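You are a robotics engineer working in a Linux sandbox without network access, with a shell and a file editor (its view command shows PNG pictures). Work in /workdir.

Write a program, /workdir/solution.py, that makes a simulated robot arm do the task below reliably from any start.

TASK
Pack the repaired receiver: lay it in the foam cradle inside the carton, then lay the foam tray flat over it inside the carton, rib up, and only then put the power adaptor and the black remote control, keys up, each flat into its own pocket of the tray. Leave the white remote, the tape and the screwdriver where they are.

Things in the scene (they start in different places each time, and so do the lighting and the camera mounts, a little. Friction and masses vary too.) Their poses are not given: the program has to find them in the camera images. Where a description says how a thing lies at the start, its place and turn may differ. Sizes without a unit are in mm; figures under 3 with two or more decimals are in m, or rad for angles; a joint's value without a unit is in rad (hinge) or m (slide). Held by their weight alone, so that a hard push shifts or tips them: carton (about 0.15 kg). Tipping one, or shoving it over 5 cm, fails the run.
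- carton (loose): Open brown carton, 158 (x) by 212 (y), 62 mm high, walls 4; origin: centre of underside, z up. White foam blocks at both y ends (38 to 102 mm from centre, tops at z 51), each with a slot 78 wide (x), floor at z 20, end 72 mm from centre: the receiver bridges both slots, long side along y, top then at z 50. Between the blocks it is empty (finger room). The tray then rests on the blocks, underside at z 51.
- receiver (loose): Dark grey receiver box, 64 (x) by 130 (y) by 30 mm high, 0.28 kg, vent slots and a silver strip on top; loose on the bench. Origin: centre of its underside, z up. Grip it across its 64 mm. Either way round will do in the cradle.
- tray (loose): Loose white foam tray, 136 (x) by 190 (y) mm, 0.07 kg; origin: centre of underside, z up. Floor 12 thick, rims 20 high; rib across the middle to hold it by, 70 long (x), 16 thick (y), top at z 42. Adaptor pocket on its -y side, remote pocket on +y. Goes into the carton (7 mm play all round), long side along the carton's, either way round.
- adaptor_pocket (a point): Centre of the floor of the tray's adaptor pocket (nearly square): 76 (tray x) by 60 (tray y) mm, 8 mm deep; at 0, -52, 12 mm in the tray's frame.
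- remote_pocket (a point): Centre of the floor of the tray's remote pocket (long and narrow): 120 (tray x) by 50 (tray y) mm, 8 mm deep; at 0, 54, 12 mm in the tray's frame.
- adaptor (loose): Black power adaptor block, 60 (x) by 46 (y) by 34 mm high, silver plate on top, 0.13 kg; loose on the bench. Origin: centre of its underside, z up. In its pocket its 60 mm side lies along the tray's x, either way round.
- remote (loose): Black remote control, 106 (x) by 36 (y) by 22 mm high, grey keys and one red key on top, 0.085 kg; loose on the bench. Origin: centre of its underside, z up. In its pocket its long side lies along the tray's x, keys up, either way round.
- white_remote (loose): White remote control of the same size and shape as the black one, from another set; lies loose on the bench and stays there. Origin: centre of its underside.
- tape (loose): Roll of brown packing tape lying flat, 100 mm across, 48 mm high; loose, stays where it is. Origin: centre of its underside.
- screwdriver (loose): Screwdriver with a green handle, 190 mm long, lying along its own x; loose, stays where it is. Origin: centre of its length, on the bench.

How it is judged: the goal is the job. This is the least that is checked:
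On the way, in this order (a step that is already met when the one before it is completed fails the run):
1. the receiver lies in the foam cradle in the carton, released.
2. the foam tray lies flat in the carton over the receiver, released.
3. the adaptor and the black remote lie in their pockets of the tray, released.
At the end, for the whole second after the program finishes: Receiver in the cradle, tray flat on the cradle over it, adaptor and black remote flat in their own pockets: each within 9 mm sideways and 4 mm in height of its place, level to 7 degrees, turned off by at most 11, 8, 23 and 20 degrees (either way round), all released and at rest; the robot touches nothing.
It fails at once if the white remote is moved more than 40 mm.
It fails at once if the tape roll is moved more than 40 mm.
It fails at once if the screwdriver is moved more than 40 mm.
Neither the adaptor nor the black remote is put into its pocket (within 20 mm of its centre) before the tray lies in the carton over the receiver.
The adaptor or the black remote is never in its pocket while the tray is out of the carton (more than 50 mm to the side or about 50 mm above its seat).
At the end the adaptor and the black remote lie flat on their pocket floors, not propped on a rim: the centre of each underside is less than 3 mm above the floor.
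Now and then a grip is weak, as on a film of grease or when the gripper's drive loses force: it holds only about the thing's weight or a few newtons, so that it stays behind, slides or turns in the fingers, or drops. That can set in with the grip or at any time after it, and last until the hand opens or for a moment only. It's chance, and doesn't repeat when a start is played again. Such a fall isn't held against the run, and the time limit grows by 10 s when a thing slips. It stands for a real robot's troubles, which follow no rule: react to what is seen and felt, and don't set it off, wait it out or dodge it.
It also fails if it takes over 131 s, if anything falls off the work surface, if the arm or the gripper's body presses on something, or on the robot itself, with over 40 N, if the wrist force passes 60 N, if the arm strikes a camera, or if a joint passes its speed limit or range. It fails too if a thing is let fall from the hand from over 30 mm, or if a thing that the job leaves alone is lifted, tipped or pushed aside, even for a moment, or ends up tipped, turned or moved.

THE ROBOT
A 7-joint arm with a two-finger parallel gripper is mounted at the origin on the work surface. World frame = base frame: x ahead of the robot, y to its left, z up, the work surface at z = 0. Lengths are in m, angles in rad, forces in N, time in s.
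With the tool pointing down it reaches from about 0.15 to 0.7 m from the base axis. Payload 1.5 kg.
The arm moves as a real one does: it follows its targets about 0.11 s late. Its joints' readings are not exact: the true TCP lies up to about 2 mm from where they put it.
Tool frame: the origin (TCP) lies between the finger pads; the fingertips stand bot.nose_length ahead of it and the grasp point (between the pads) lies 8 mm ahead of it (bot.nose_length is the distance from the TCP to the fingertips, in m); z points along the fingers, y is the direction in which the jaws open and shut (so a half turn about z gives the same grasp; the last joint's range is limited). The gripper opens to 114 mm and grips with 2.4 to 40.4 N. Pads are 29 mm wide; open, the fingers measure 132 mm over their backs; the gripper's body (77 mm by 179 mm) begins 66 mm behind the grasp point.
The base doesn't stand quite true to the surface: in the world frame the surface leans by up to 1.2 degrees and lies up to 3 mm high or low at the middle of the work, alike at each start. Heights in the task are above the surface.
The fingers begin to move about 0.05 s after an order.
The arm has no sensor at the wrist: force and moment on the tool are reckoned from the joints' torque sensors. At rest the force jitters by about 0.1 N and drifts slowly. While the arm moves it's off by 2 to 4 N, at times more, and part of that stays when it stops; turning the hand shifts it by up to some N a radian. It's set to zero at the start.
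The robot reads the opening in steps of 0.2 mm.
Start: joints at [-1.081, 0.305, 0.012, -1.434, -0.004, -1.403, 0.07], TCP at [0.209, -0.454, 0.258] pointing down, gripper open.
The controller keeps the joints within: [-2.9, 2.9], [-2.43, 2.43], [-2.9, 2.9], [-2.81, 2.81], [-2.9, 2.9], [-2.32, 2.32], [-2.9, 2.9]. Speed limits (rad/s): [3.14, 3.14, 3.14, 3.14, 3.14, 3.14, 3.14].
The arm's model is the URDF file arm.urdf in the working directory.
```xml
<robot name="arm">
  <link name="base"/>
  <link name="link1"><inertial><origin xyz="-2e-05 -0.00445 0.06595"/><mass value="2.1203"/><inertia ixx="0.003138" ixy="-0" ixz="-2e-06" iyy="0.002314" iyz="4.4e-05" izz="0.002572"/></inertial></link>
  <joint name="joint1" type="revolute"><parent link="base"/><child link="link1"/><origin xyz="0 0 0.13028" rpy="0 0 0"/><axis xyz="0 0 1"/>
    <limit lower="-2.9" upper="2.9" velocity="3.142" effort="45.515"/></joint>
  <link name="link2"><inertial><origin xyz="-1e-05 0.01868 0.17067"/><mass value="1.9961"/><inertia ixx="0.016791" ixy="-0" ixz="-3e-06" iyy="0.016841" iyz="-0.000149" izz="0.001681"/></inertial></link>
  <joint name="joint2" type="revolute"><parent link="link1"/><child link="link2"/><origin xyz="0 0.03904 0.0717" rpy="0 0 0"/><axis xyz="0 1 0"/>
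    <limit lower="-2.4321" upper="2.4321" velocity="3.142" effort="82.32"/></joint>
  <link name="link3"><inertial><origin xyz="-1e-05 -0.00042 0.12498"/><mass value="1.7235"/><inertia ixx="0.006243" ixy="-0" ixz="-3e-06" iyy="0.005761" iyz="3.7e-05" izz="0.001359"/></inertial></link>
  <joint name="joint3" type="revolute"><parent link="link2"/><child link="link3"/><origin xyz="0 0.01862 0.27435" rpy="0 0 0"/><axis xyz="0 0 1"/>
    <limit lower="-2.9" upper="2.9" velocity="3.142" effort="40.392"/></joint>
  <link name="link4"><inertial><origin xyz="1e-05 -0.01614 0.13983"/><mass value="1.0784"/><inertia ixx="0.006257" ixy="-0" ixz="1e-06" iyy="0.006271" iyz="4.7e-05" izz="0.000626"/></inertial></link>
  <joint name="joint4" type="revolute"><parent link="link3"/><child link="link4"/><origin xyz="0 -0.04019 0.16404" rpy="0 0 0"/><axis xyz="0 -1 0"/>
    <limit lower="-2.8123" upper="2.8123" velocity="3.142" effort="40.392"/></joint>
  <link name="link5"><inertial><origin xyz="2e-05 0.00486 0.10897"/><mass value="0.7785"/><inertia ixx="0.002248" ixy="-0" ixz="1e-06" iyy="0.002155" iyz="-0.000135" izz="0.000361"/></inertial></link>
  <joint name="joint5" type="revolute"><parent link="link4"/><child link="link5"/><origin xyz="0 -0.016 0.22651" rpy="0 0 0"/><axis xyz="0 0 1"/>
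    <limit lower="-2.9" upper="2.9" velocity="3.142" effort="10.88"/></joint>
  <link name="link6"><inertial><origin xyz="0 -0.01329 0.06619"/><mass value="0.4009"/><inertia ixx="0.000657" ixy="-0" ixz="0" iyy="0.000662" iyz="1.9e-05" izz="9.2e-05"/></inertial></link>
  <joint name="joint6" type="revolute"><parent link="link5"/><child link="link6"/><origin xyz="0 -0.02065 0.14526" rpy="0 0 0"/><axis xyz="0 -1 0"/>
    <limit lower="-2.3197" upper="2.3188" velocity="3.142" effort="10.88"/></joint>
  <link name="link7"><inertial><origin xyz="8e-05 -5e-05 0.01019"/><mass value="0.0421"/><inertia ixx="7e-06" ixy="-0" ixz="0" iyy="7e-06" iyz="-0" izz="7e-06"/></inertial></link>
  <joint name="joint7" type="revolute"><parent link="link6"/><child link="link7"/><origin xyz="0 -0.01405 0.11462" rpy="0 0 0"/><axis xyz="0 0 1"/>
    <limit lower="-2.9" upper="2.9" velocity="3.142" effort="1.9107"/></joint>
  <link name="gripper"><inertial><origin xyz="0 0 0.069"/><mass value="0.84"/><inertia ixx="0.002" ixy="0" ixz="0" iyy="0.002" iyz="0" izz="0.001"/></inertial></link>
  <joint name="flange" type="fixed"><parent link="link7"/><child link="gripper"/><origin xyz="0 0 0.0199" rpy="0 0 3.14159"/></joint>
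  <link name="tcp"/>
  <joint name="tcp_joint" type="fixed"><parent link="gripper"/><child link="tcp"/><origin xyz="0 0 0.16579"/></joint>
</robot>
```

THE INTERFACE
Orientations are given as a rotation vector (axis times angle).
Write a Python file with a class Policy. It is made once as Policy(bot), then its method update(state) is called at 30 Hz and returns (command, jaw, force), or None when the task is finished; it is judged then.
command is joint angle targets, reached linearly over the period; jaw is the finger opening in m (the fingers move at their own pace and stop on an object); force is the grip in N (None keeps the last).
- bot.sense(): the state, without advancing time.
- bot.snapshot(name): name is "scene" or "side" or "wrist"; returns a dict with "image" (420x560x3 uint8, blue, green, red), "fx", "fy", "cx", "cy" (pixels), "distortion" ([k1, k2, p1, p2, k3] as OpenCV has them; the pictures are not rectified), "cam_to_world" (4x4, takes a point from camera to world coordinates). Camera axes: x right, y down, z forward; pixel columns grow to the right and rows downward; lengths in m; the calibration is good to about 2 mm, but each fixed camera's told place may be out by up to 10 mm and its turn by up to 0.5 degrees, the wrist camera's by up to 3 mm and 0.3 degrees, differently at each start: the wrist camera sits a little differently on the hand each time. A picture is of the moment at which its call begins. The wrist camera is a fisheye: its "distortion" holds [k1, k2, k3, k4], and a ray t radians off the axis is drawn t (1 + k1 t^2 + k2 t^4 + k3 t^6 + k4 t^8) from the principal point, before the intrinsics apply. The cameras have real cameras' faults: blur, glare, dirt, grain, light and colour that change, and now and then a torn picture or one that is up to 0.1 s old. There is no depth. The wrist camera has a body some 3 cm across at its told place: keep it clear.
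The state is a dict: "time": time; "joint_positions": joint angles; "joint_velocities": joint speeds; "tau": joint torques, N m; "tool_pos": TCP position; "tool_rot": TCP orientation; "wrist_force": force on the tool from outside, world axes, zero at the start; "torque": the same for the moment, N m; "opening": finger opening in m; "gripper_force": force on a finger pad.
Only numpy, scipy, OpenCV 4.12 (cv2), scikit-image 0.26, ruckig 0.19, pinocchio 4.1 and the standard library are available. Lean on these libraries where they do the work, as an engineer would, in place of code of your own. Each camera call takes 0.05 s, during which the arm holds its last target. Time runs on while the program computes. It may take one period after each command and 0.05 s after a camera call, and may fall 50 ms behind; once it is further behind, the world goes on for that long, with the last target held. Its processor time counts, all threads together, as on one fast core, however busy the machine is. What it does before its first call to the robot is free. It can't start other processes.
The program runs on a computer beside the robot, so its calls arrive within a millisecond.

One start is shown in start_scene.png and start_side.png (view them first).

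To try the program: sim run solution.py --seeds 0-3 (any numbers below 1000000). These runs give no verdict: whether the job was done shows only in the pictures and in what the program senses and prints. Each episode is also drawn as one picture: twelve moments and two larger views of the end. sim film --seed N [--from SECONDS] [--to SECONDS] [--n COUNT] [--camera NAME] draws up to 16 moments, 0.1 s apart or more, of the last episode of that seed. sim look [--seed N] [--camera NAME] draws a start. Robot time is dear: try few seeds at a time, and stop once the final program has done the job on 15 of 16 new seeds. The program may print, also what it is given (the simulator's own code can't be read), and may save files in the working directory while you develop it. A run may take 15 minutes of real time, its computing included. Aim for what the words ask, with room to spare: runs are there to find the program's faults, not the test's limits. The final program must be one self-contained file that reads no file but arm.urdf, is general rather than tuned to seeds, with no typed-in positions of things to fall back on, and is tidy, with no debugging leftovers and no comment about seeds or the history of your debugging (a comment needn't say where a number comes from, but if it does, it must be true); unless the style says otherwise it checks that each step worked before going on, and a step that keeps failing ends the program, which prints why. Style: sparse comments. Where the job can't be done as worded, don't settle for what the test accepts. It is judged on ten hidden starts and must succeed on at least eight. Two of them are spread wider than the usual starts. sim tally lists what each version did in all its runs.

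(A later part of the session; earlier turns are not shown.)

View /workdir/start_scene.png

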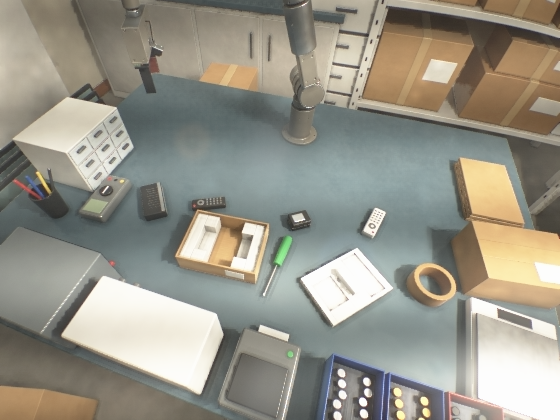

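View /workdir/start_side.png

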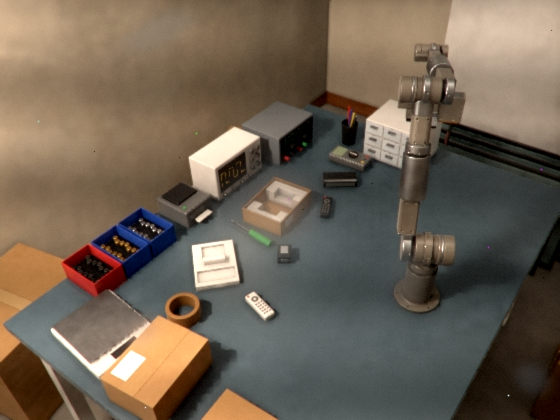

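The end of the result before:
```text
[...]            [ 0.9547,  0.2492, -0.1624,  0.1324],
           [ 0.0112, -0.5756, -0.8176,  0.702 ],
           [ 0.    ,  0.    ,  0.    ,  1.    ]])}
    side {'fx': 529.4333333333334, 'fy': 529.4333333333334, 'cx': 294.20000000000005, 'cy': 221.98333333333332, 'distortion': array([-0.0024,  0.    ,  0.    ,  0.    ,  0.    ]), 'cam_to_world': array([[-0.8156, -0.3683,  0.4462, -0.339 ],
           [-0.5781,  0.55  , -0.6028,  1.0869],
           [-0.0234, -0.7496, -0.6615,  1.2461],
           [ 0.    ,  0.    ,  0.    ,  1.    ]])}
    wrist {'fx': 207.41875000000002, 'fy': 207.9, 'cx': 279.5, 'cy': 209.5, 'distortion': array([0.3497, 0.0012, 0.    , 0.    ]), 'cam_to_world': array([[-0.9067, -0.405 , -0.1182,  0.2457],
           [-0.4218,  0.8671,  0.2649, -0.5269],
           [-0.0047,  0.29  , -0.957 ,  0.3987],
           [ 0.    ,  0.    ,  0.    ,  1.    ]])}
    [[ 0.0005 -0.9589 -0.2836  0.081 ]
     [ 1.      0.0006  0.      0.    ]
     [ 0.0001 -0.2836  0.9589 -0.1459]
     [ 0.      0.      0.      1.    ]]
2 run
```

```bash
cd /workdir; cat > dev/p1.py <<'E'
import numpy as np, cv2, pickle, os, time
import pinocchio as pin
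from scipy.spatial.transform import Rotation as R
np.set_printoptions(precision=4,suppress=True)
M=pin.buildModelFromUrdf('arm.urdf');D=M.createData();F=M.getFrameId('tcp')
def pose(p,yaw):
    c,s=np.cos(yaw),np.sin(yaw)
    return pin.SE3(np.array([[c,s,0],[s,-c,0],[0,0,-1.]]),np.array(p))
def ik(T,q):
    q=q.copy();q[2]=0;idx=[0,1,3,4,5,6]
    for _ in range(30):
        pin.framesForwardKinematics(M,D,q)
        e=pin.log6(D.oMf[F].actInv(T)).vector
        if np.abs(e).max()<1e-6:break
        J=pin.computeFrameJacobian(M,D,q,F)[:,idx]
        d=np.linalg.solve(J,e); q[idx]+=d*min(1,.4/np.abs(d).max())
    return q
class Policy:
    def __init__(s,bot):
        s.bot=bot;s.g=s.run();s.shots=[];s.log=[]
    def update(s,st):
        s.st=st
        r=next(s.g,None)
        if r: s.log.append((st,r[0]))
        return r
    def snap(s,n):
        st=s.bot.sense();d=s.bot.snapshot(n);d['name']=n;d['st']=st;s.shots.append(d)
    def go(s,r,th,z,rel,T=1.0):
        th=np.radians(th)
        q0=s.q; qq=q0.copy(); qq[0]=th; qq[6]=-np.radians(rel)
        q1=ik(pose([r*np.cos(th),r*np.sin(th),z],th+np.radians(rel)),qq)
        n=int(T*30)
        for i in range(1,n+1):
            u=i/n;u=u**3*(10-15*u+6*u*u)
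            s.q=q0+(q1-q0)*u
            yield s.q,.114,20
        for i in range(12): yield s.q,.114,20
        print(s.q,s.st['joint_positions']-s.q,s.st['tool_pos']-[r*np.cos(th),r*np.sin(th),z],s.st['wrist_force'])
    def run(s):
        s.q=s.st['joint_positions'].copy()
        for i in range(2):
            s.snap('scene');s.snap('side');s.snap('wrist')
            yield s.q,.114,20
        for th in(-48,-16,16,48):
            yield from s.go(.40,th,.22,0)
            s.snap('wrist');s.snap('wrist')
        for th,rel,T in((35,90,1.4),(0,90,1),(0,-90,2.2),(-35,-90,1)):
            yield from s.go(.42,th,.15,rel,T)
            s.snap('wrist');s.snap('wrist')
        k=int(s.shots[0]['cam_to_world'][0,3]*1e6)
        pickle.dump((s.shots,s.log),open(f'data/a_{k}.pkl','wb'));print(k)
E
sim run dev/p1.py --seeds 0-3; ls data
```

```text
seed 0: ran (15.32 s, 0.05 s of it while the program computed)
  peaks (forces smoothed over 0.04 s; joint_speed as a share of its limit): {'wrist_N': 2.15, 'joint_speed': 0.85}
  printed:
    [-0.7546  0.105   0.     -1.7878  0.     -1.2488  0.0832] [0.0005 0.0004 0.0001 0.0001 0.0002 0.0003 0.0008] [ 0.0003  0.0001 -0.0001] [-0.9438  1.416  -2.0412]
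    [-0.1961  0.105   0.     -1.7878 -0.     -1.2488  0.0832] [-0.0001 -0.0002 -0.0005 -0.0002 -0.0003  0.0008 -0.0015] [ 0.     -0.0003  0.    ] [-2.679  -0.5371 -1.0472]
    [ 0.3624  0.105   0.     -1.7878  0.     -1.2488  0.0832] [ 0.0004 -0.0002  0.0006 -0.0002  0.0002 -0.0001 -0.0001] [-0.0002  0.0004  0.    ] [-6.29   -3.0441 -0.7696]
    [ 0.9209  0.105   0.     -1.7878  0.     -1.2488  0.0832] [-0.0003 -0.0002 -0.0001 -0.0002 -0.0002 -0.0001  0.0001] [ 0.0001 -0.0002  0.    ] [-5.4774 -5.9486 -1.9391]
    [ 0.6901  0.2147  0.     -1.8615 -0.     -1.0654 -1.4916] [-0.0015 -0.0006  0.      0.0003 -0.0003 -0.0001 -0.0001] [ 0.0005 -0.0005  0.0003] [-0.4507 -8.6326 -0.4472]
    [ 0.0792  0.2147  0.     -1.8615 -0.     -1.0654 -1.4916] [ 0.      0.0002  0.0026 -0.0002  0.0004  0.0002 -0.0054] [ 0.0001  0.0012 -0.0002] [ -5.066  -10.1784  -0.2891]
    [ 0.0792  0.2147  0.     -1.8615 -0.     -1.0654  1.65  ] [ 0.      0.0003 -0.0001 -0.0001 -0.0001  0.0002  0.002 ] [-0.     -0.     -0.0002] [ 2.1396  0.2512 -1.3974]
    [-0.5317  0.2147  0.     -1.8615 -0.     -1.0654  1.65  ] [-0.0008  0.0001  0.002  -0.0001  0.     -0.0007 -0.0002] [ 0.0002  0.0005 -0.0001] [ 2.7108 -2.0062  0.2703]
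    926867
seed 1: ran (15.27 s)
  peaks (forces smoothed over 0.04 s; joint_speed as a share of its limit): {'wrist_N': 2.17, 'joint_speed': 0.85}
  printed:
    [-0.7546  0.105   0.     -1.7878  0.     -1.2488  0.0832] [0.0006 0.0004 0.0001 0.0002 0.0002 0.0003 0.0008] [ 0.0003  0.0001 -0.0001] [1.6837 1.1366 0.3559]
    [-0.1961  0.105   0.     -1.7878  0.     -1.2488  0.0832] [-0.0001 -0.0002 -0.0005 -0.0002 -0.0003  0.0008 -0.0015] [ 0.     -0.0003  0.    ] [ 1.4164  3.526  -0.1744]
    [ 0.3624  0.105   0.     -1.7878 -0.     -1.2488  0.0832] [ 0.0004 -0.0002  0.0006 -0.0002  0.0002 -0.0001 -0.0001] [-0.0002  0.0004 -0.    ] [ 1.0365  5.0381 -0.9144]
    [ 0.9209  0.105   0.     -1.7878  0.     -1.2488  0.0832] [-0.0002 -0.0002 -0.0001 -0.0002 -0.0002 -0.0001  0.    ] [ 0.0001 -0.0002 -0.    ] [-1.282   7.1885 -0.4313]
    [ 0.6901  0.2147  0.     -1.8615 -0.     -1.0654 -1.4916] [-0.0016 -0.0006  0.      0.0003 -0.0003 -0.0001 -0.0001] [ 0.0005 -0.0005  0.0004] [-2.6237  5.8422  1.2179]
    [ 0.0792  0.2147  0.     -1.8615 -0.     -1.0654 -1.4916] [ 0.0001  0.0002  0.0025 -0.0001  0.0004  0.0005 -0.0052] [ 0.0002  0.0012 -0.0002] [-1.1386  7.1674  0.3787]
    [ 0.0792  0.2147  0.     -1.8615  0.     -1.0654  1.65  ] [ 0.      0.0002 -0.0001 -0.0001 -0.      0.0002  0.0019] [-0.     -0.     -0.0001] [-0.2923 -0.349  -0.1465]
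    [-0.5317  0.2147  0.     -1.8615 -0.     -1.0654  1.65  ] [-0.0008  0.0001  0.002  -0.0001  0.     -0.0007 -0.0002] [ 0.0001  0.0005 -0.0001] [-2.4208  1.6036 -1.4163]
    931658
seed 2: ran (15.27 s)
  peaks (forces smoothed over 0.04 s; joint_speed as a share of its limit): {'wrist_N': 2.15, 'joint_speed': 0.85}
  printed:
    [-0.7546  0.105   0.     -1.7878  0.     -1.2488  0.0832] [0.0006 0.0004 0.0001 0.0001 0.0002 0.0003 0.0008] [ 0.0004  0.0001 -0.0001] [ 0.519 -0.667 -1.274]
    [-0.1961  0.105   0.     -1.7878  0.     -1.2488  0.0832] [-0.0001 -0.0002 -0.0005 -0.0002 -0.0003  0.0008 -0.0016] [ 0.     -0.0003  0.    ] [ 1.0449 -0.3667 -0.9692]
    [ 0.3624  0.105   0.     -1.7878  0.     -1.2488  0.0832] [ 0.0004 -0.0002  0.0006 -0.0002  0.0002 -0.0001 -0.0001] [-0.0002  0.0004 -0.    ] [1.5536 1.7994 0.9264]
    [ 0.9209  0.105   0.     -1.7878 -0.     -1.2488  0.0832] [-0.0002 -0.0002 -0.0001 -0.0003 -0.0002 -0.0001  0.    ] [ 0.     -0.0002 -0.    ] [ 0.3239  1.4232 -0.6144]
    [ 0.6901  0.2147  0.     -1.8615 -0.     -1.0654 -1.4916] [-0.0015 -0.0006 -0.      0.0003 -0.0003 -0.0001 -0.0001] [ 0.0005 -0.0005  0.0003] [-1.767   0.3772  0.2158]
    [ 0.0792  0.2147  0.     -1.8615 -0.     -1.0654 -1.4916] [ 0.      0.0002  0.0026 -0.0002  0.0005  0.0002 -0.0053] [ 0.0001  0.0012 -0.0002] [-1.6063  1.2485  0.4439]
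    [ 0.0792  0.2147  0.     -1.8615  0.     -1.0654  1.65  ] [ 0.0001  0.0003 -0.0001 -0.0001 -0.0001  0.0002  0.002 ] [-0.     -0.     -0.0001] [ 1.2723 -1.0153 -0.1762]
    [-0.5317  0.2147  0.     -1.8615 -0.     -1.0654  1.65  ] [-0.0008  0.0001  0.002  -0.0001  0.     -0.0007 -0.0002] [ 0.0002  0.0005 -0.0001] [ 0.2554 -1.9126 -0.7483]
    945008
seed 3: ran (15.27 s)
  peaks (forces smoothed over 0.04 s; joint_speed as a share of its limit): {'wrist_N': 2.16, 'joint_speed': 0.85}
  printed:
    [-0.7546  0.105   0.     -1.7878  0.     -1.2488  0.0832] [0.0006 0.0004 0.0001 0.0001 0.0002 0.0003 0.0008] [ 0.0003  0.0001 -0.0001] [-0.5438 -1.1039 -1.392 ]
    [-0.1961  0.105   0.     -1.7878 -0.     -1.2488  0.0832] [-0.0001 -0.0001 -0.0005 -0.0002 -0.0003  0.0008 -0.0015] [ 0.     -0.0003 -0.    ] [ 0.1796 -1.3495 -2.3193]
    [ 0.3624  0.105   0.     -1.7878 -0.     -1.2488  0.0832] [ 0.0004 -0.0002  0.0006 -0.0002  0.0002 -0.0001 -0.0001] [-0.0002  0.0004 -0.    ] [-2.6459 -0.3911 -0.9092]
    [ 0.9209  0.105   0.     -1.7878 -0.     -1.2488  0.0832] [-0.0002 -0.0002 -0.0001 -0.0002 -0.0002 -0.      0.0001] [ 0.0001 -0.0002  0.    ] [-1.2078  0.0612 -1.7741]
    [ 0.6901  0.2147  0.     -1.8615 -0.     -1.0654 -1.4916] [-0.0016 -0.0006  0.      0.0003 -0.0003 -0.0001 -0.0001] [ 0.0005 -0.0005  0.0003] [-1.2121 -2.2267 -2.1229]
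    [ 0.0792  0.2147  0.     -1.8615 -0.     -1.0654 -1.4916] [ 0.      0.0003  0.0025 -0.0002  0.0005  0.0001 -0.0054] [ 0.0001  0.0012 -0.0002] [-1.1331 -1.6336 -1.81  ]
    [ 0.0792  0.2147  0.     -1.8615  0.     -1.0654  1.65  ] [ 0.      0.0002 -0.0001 -0.0002 -0.      0.0002  0.002 ] [-0.     -0.     -0.0002] [ 0.4973 -0.5702 -2.2914]
    [-0.5317  0.2147  0.     -1.8615  0.     -1.0654  1.65  ] [-0.0009  0.0002  0.002  -0.0001  0.     -0.0007 -0.0002] [ 0.0001  0.0005 -0.0001] [ 0.3103 -1.3989 -1.7342]
    945524
seed 0 drawn, picture: /workdir/pics/film_6_0.png
seed 1 drawn, picture: /workdir/pics/film_6_1.png
seed 2 drawn, picture: /workdir/pics/film_6_2.png
seed 3 drawn, picture: /workdir/pics/film_6_3.png
4 run
a_926867.pkl
a_931658.pkl
a_945008.pkl
a_945524.pkl
```

```bash
cd /workdir; python3 -c "
import cv2,numpy as np,pickle,glob
for k,f in enumerate(sorted(glob.glob('data/a_*'))):
    sh,_=pickle.load(open(f,'rb'))
    im=[s['image'] for s in sh if s['name']=='wrist'][1::2]
    cv2.imwrite(f'm{k}.png',np.vstack([np.hstack(im[i:i+3]) for i in (0,3,6)]))"
```

View /workdir/m0.png

View /workdir/m1.png

View /workdir/m3.png

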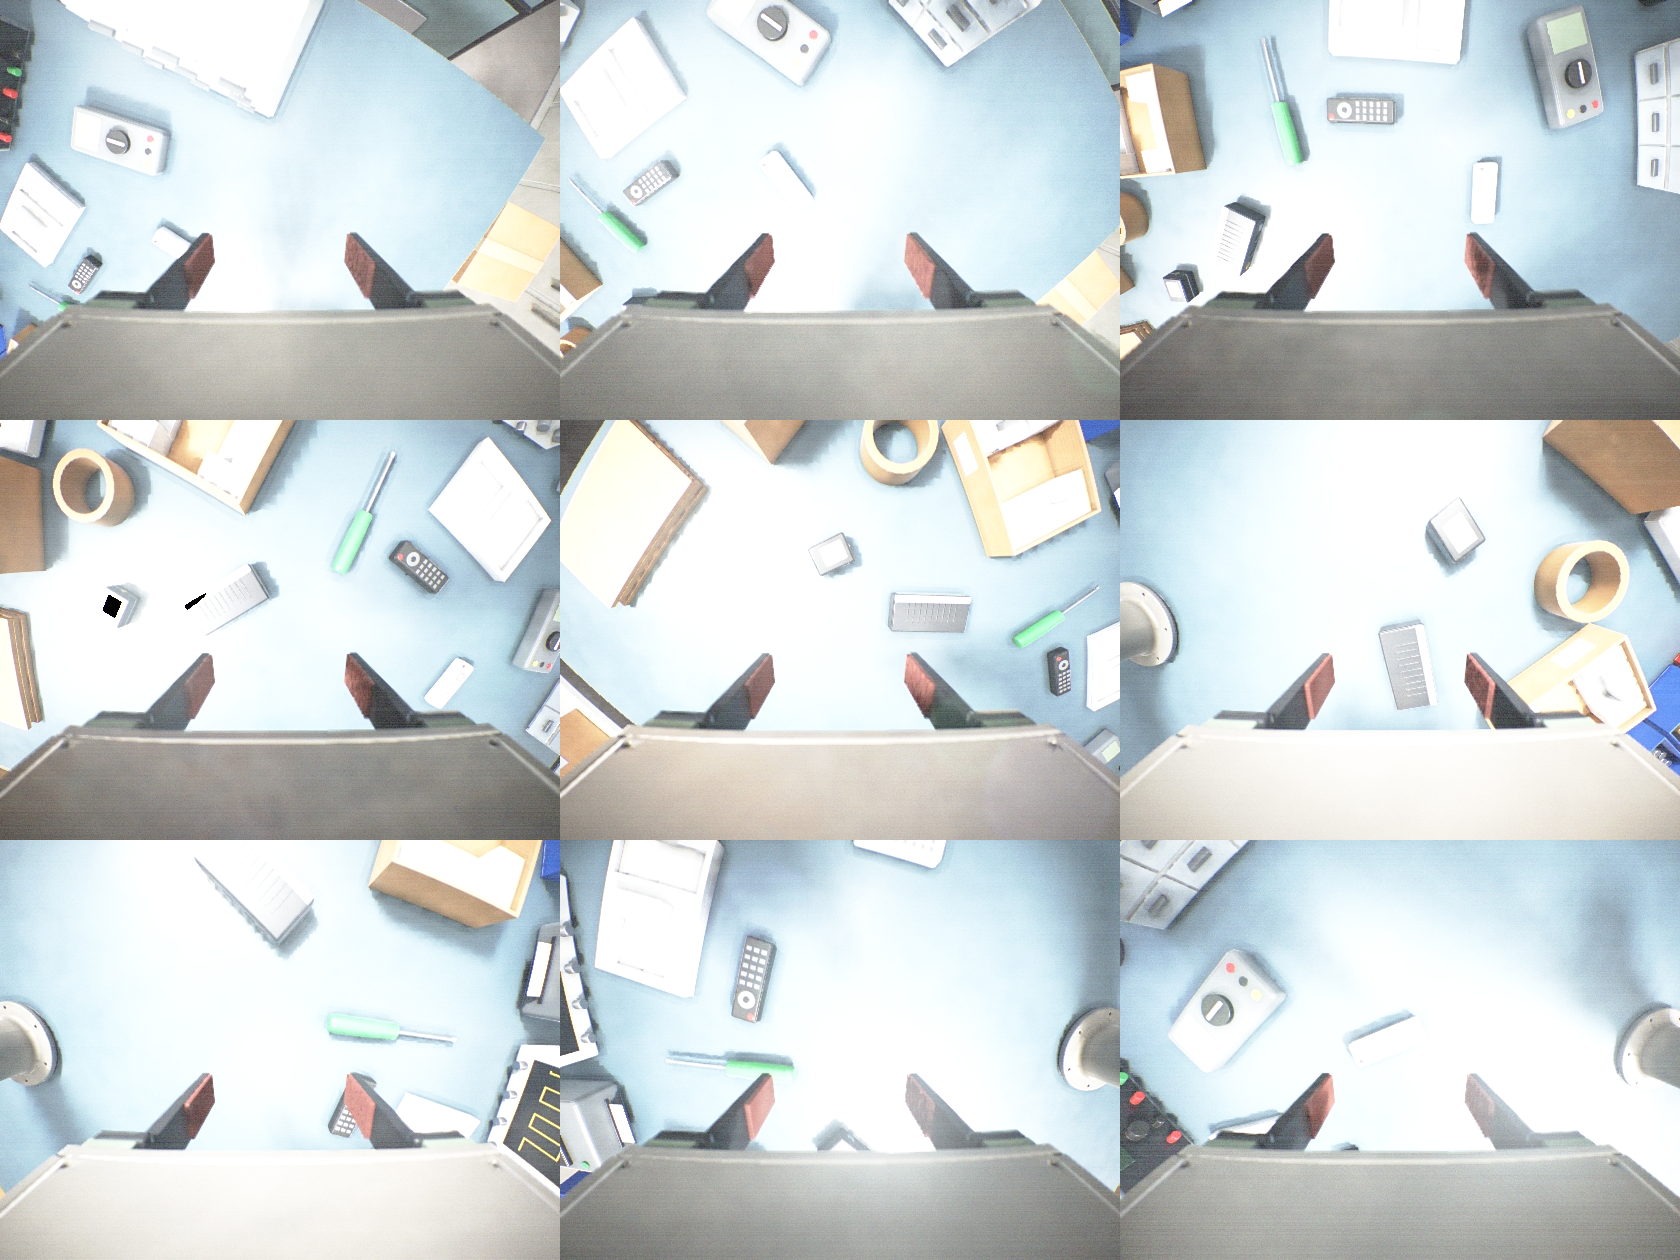

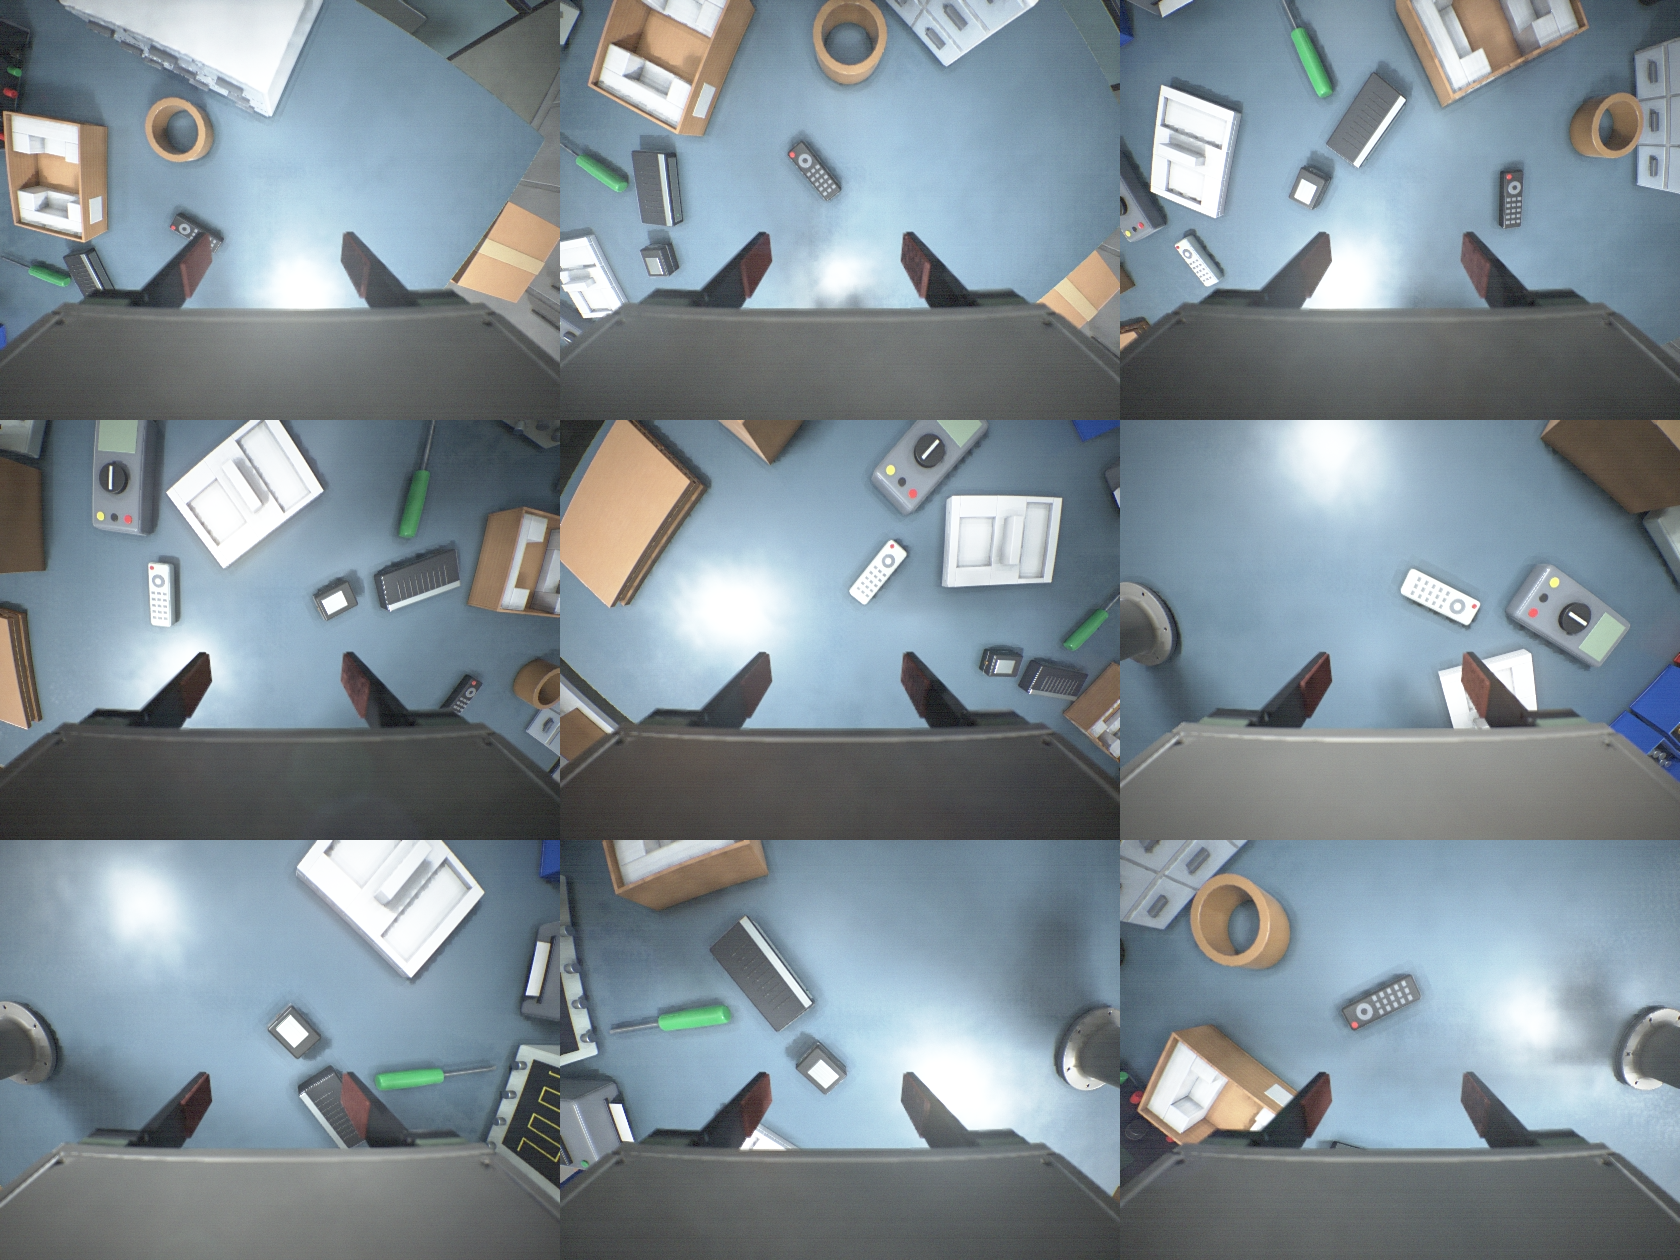

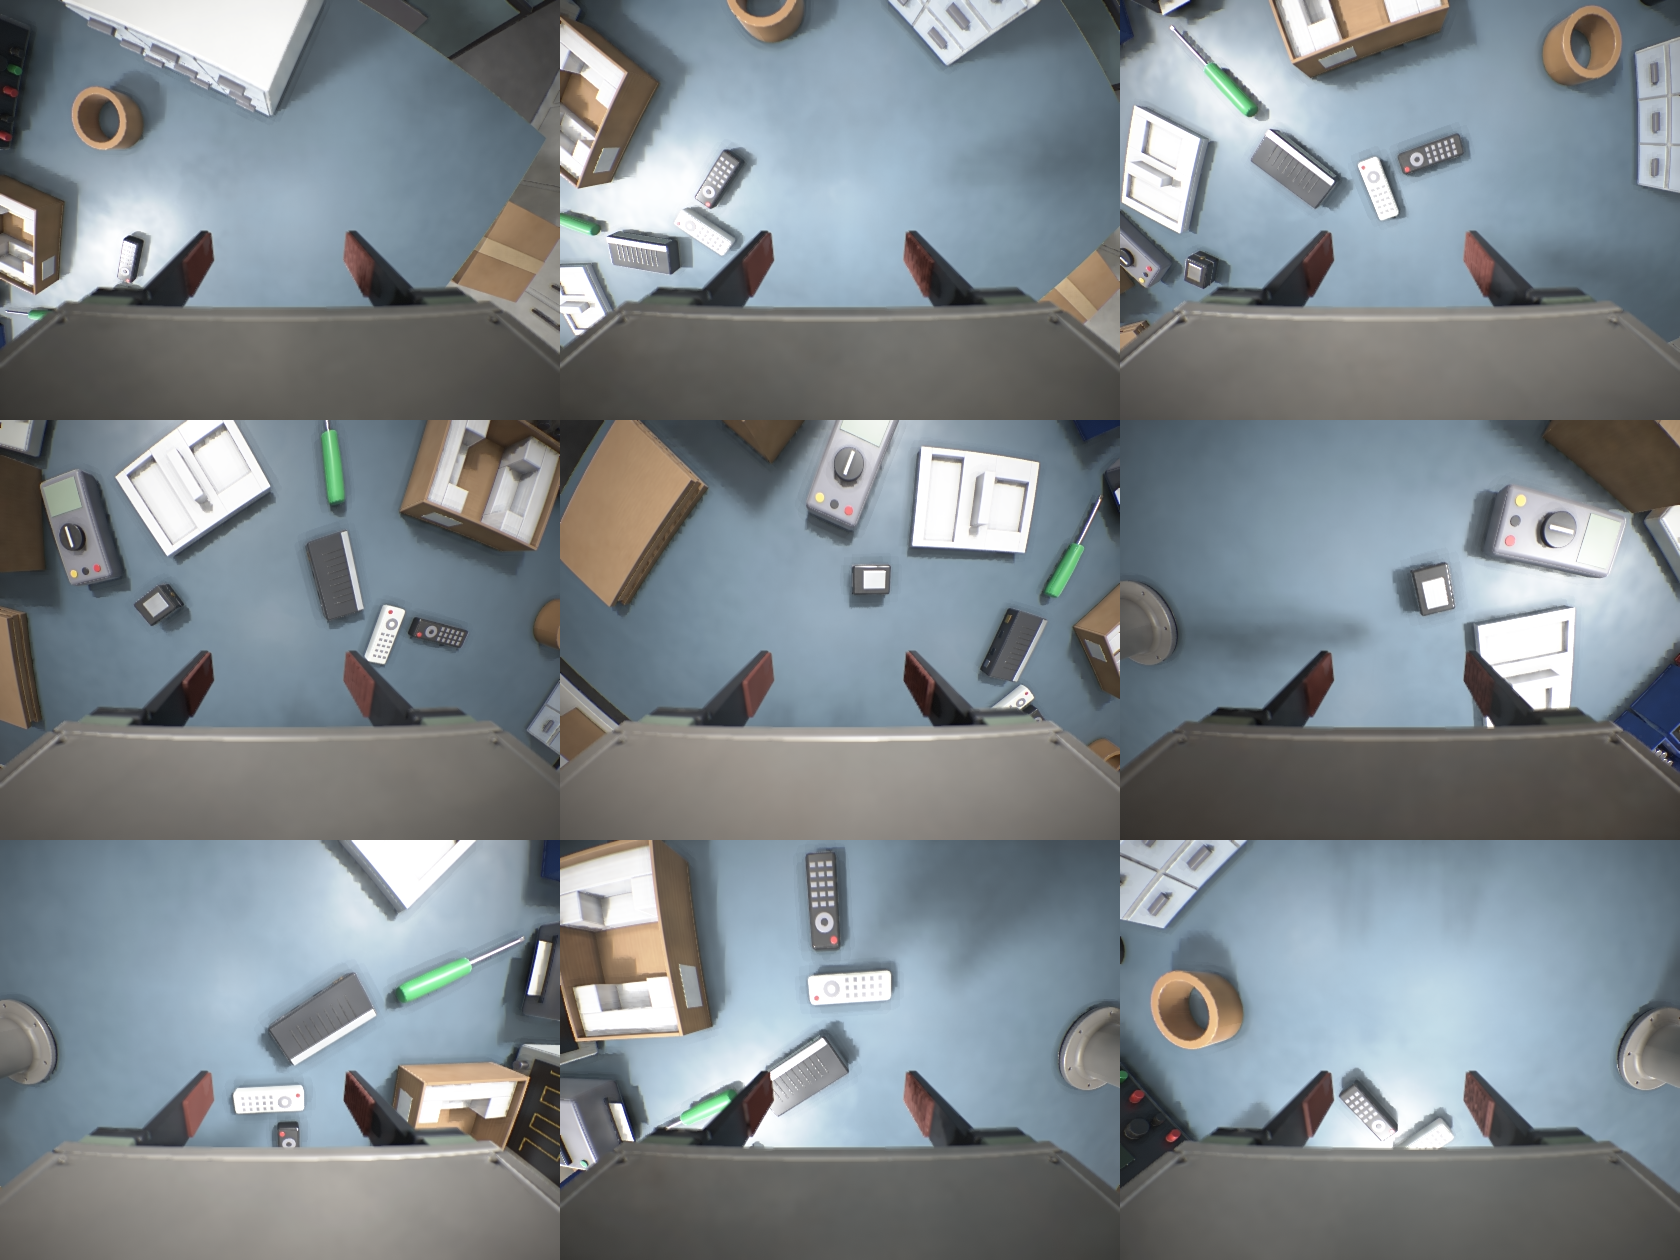

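```bash
cd /workdir; cat > dev/o.py <<'E'
import cv2,numpy as np,pickle,glob
from scipy.spatial.transform import Rotation as R
def proj(s,P):
    T=np.linalg.inv(s['cam_to_world']);c=P@T[:3,:3].T+T[:3,3];x=c[...,:2]/c[...,2:];r=np.linalg.norm(x,axis=-1,keepdims=True);k=s['distortion']
    if len(k)==4:
        t=np.arctan(r);x=x/r*t*(1+k[0]*t*t+k[1]*t**4)
    else: x=x*(1+k[0]*r*r+k[1]*r**4)
    return (x*[s['fx'],s['fy']]+[s['cx'],s['cy']]).astype(np.float32)
if __name__=='__main__':
  X,Y=np.meshgrid(np.arange(0,.8,.002),np.arange(.7,-.7,-.002))
  P=np.dstack([X,Y,X*0+.02]);rows=[]
  for k,f in enumerate(sorted(glob.glob('data/a_*'))):
    sh,_=pickle.load(open(f,'rb'))
    o=[cv2.remap(s['image'],proj(s,P),None,1) for s in sh[:2]]
    rows.append(np.vstack(o))
  m=np.hstack(rows)
  for i in range(0,1600,50): m[:,i]=m[:,i]//2
  for i in range(0,1400,50): m[i]=m[i]//2
  cv2.imwrite('m.png',m)
  ims=[]
  for k,f in enumerate(sorted(glob.glob('data/a_*'))):
    sh,_=pickle.load(open(f,'rb'));s=sh[8];st=s['st']
    im=cv2.resize(s['image'][215:330,120:440],None,fx=5,fy=5,interpolation=cv2.INTER_CUBIC)
    for sg in(-1,1):
        p=np.array([[.0145,sg*.057,-.03],[.0145,sg*.057,.019],[-.0145,sg*.057,.019],[-.0145,sg*.057,-.03],[.0145,sg*.066,.019],[.0145,sg*.057,0]])
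        for u in proj(s,R.from_rotvec(st['tool_rot']).apply(p)+st['tool_pos']):
            cv2.circle(im,tuple(((u-[120,215])*5+2).astype(int).tolist()),3,(0,255,0),-1)
    ims.append(im)
  cv2.imwrite('m0.png',np.vstack(ims[:3]))
E
python3 dev/o.py
```

View /workdir/m.png

View /workdir/m0.png

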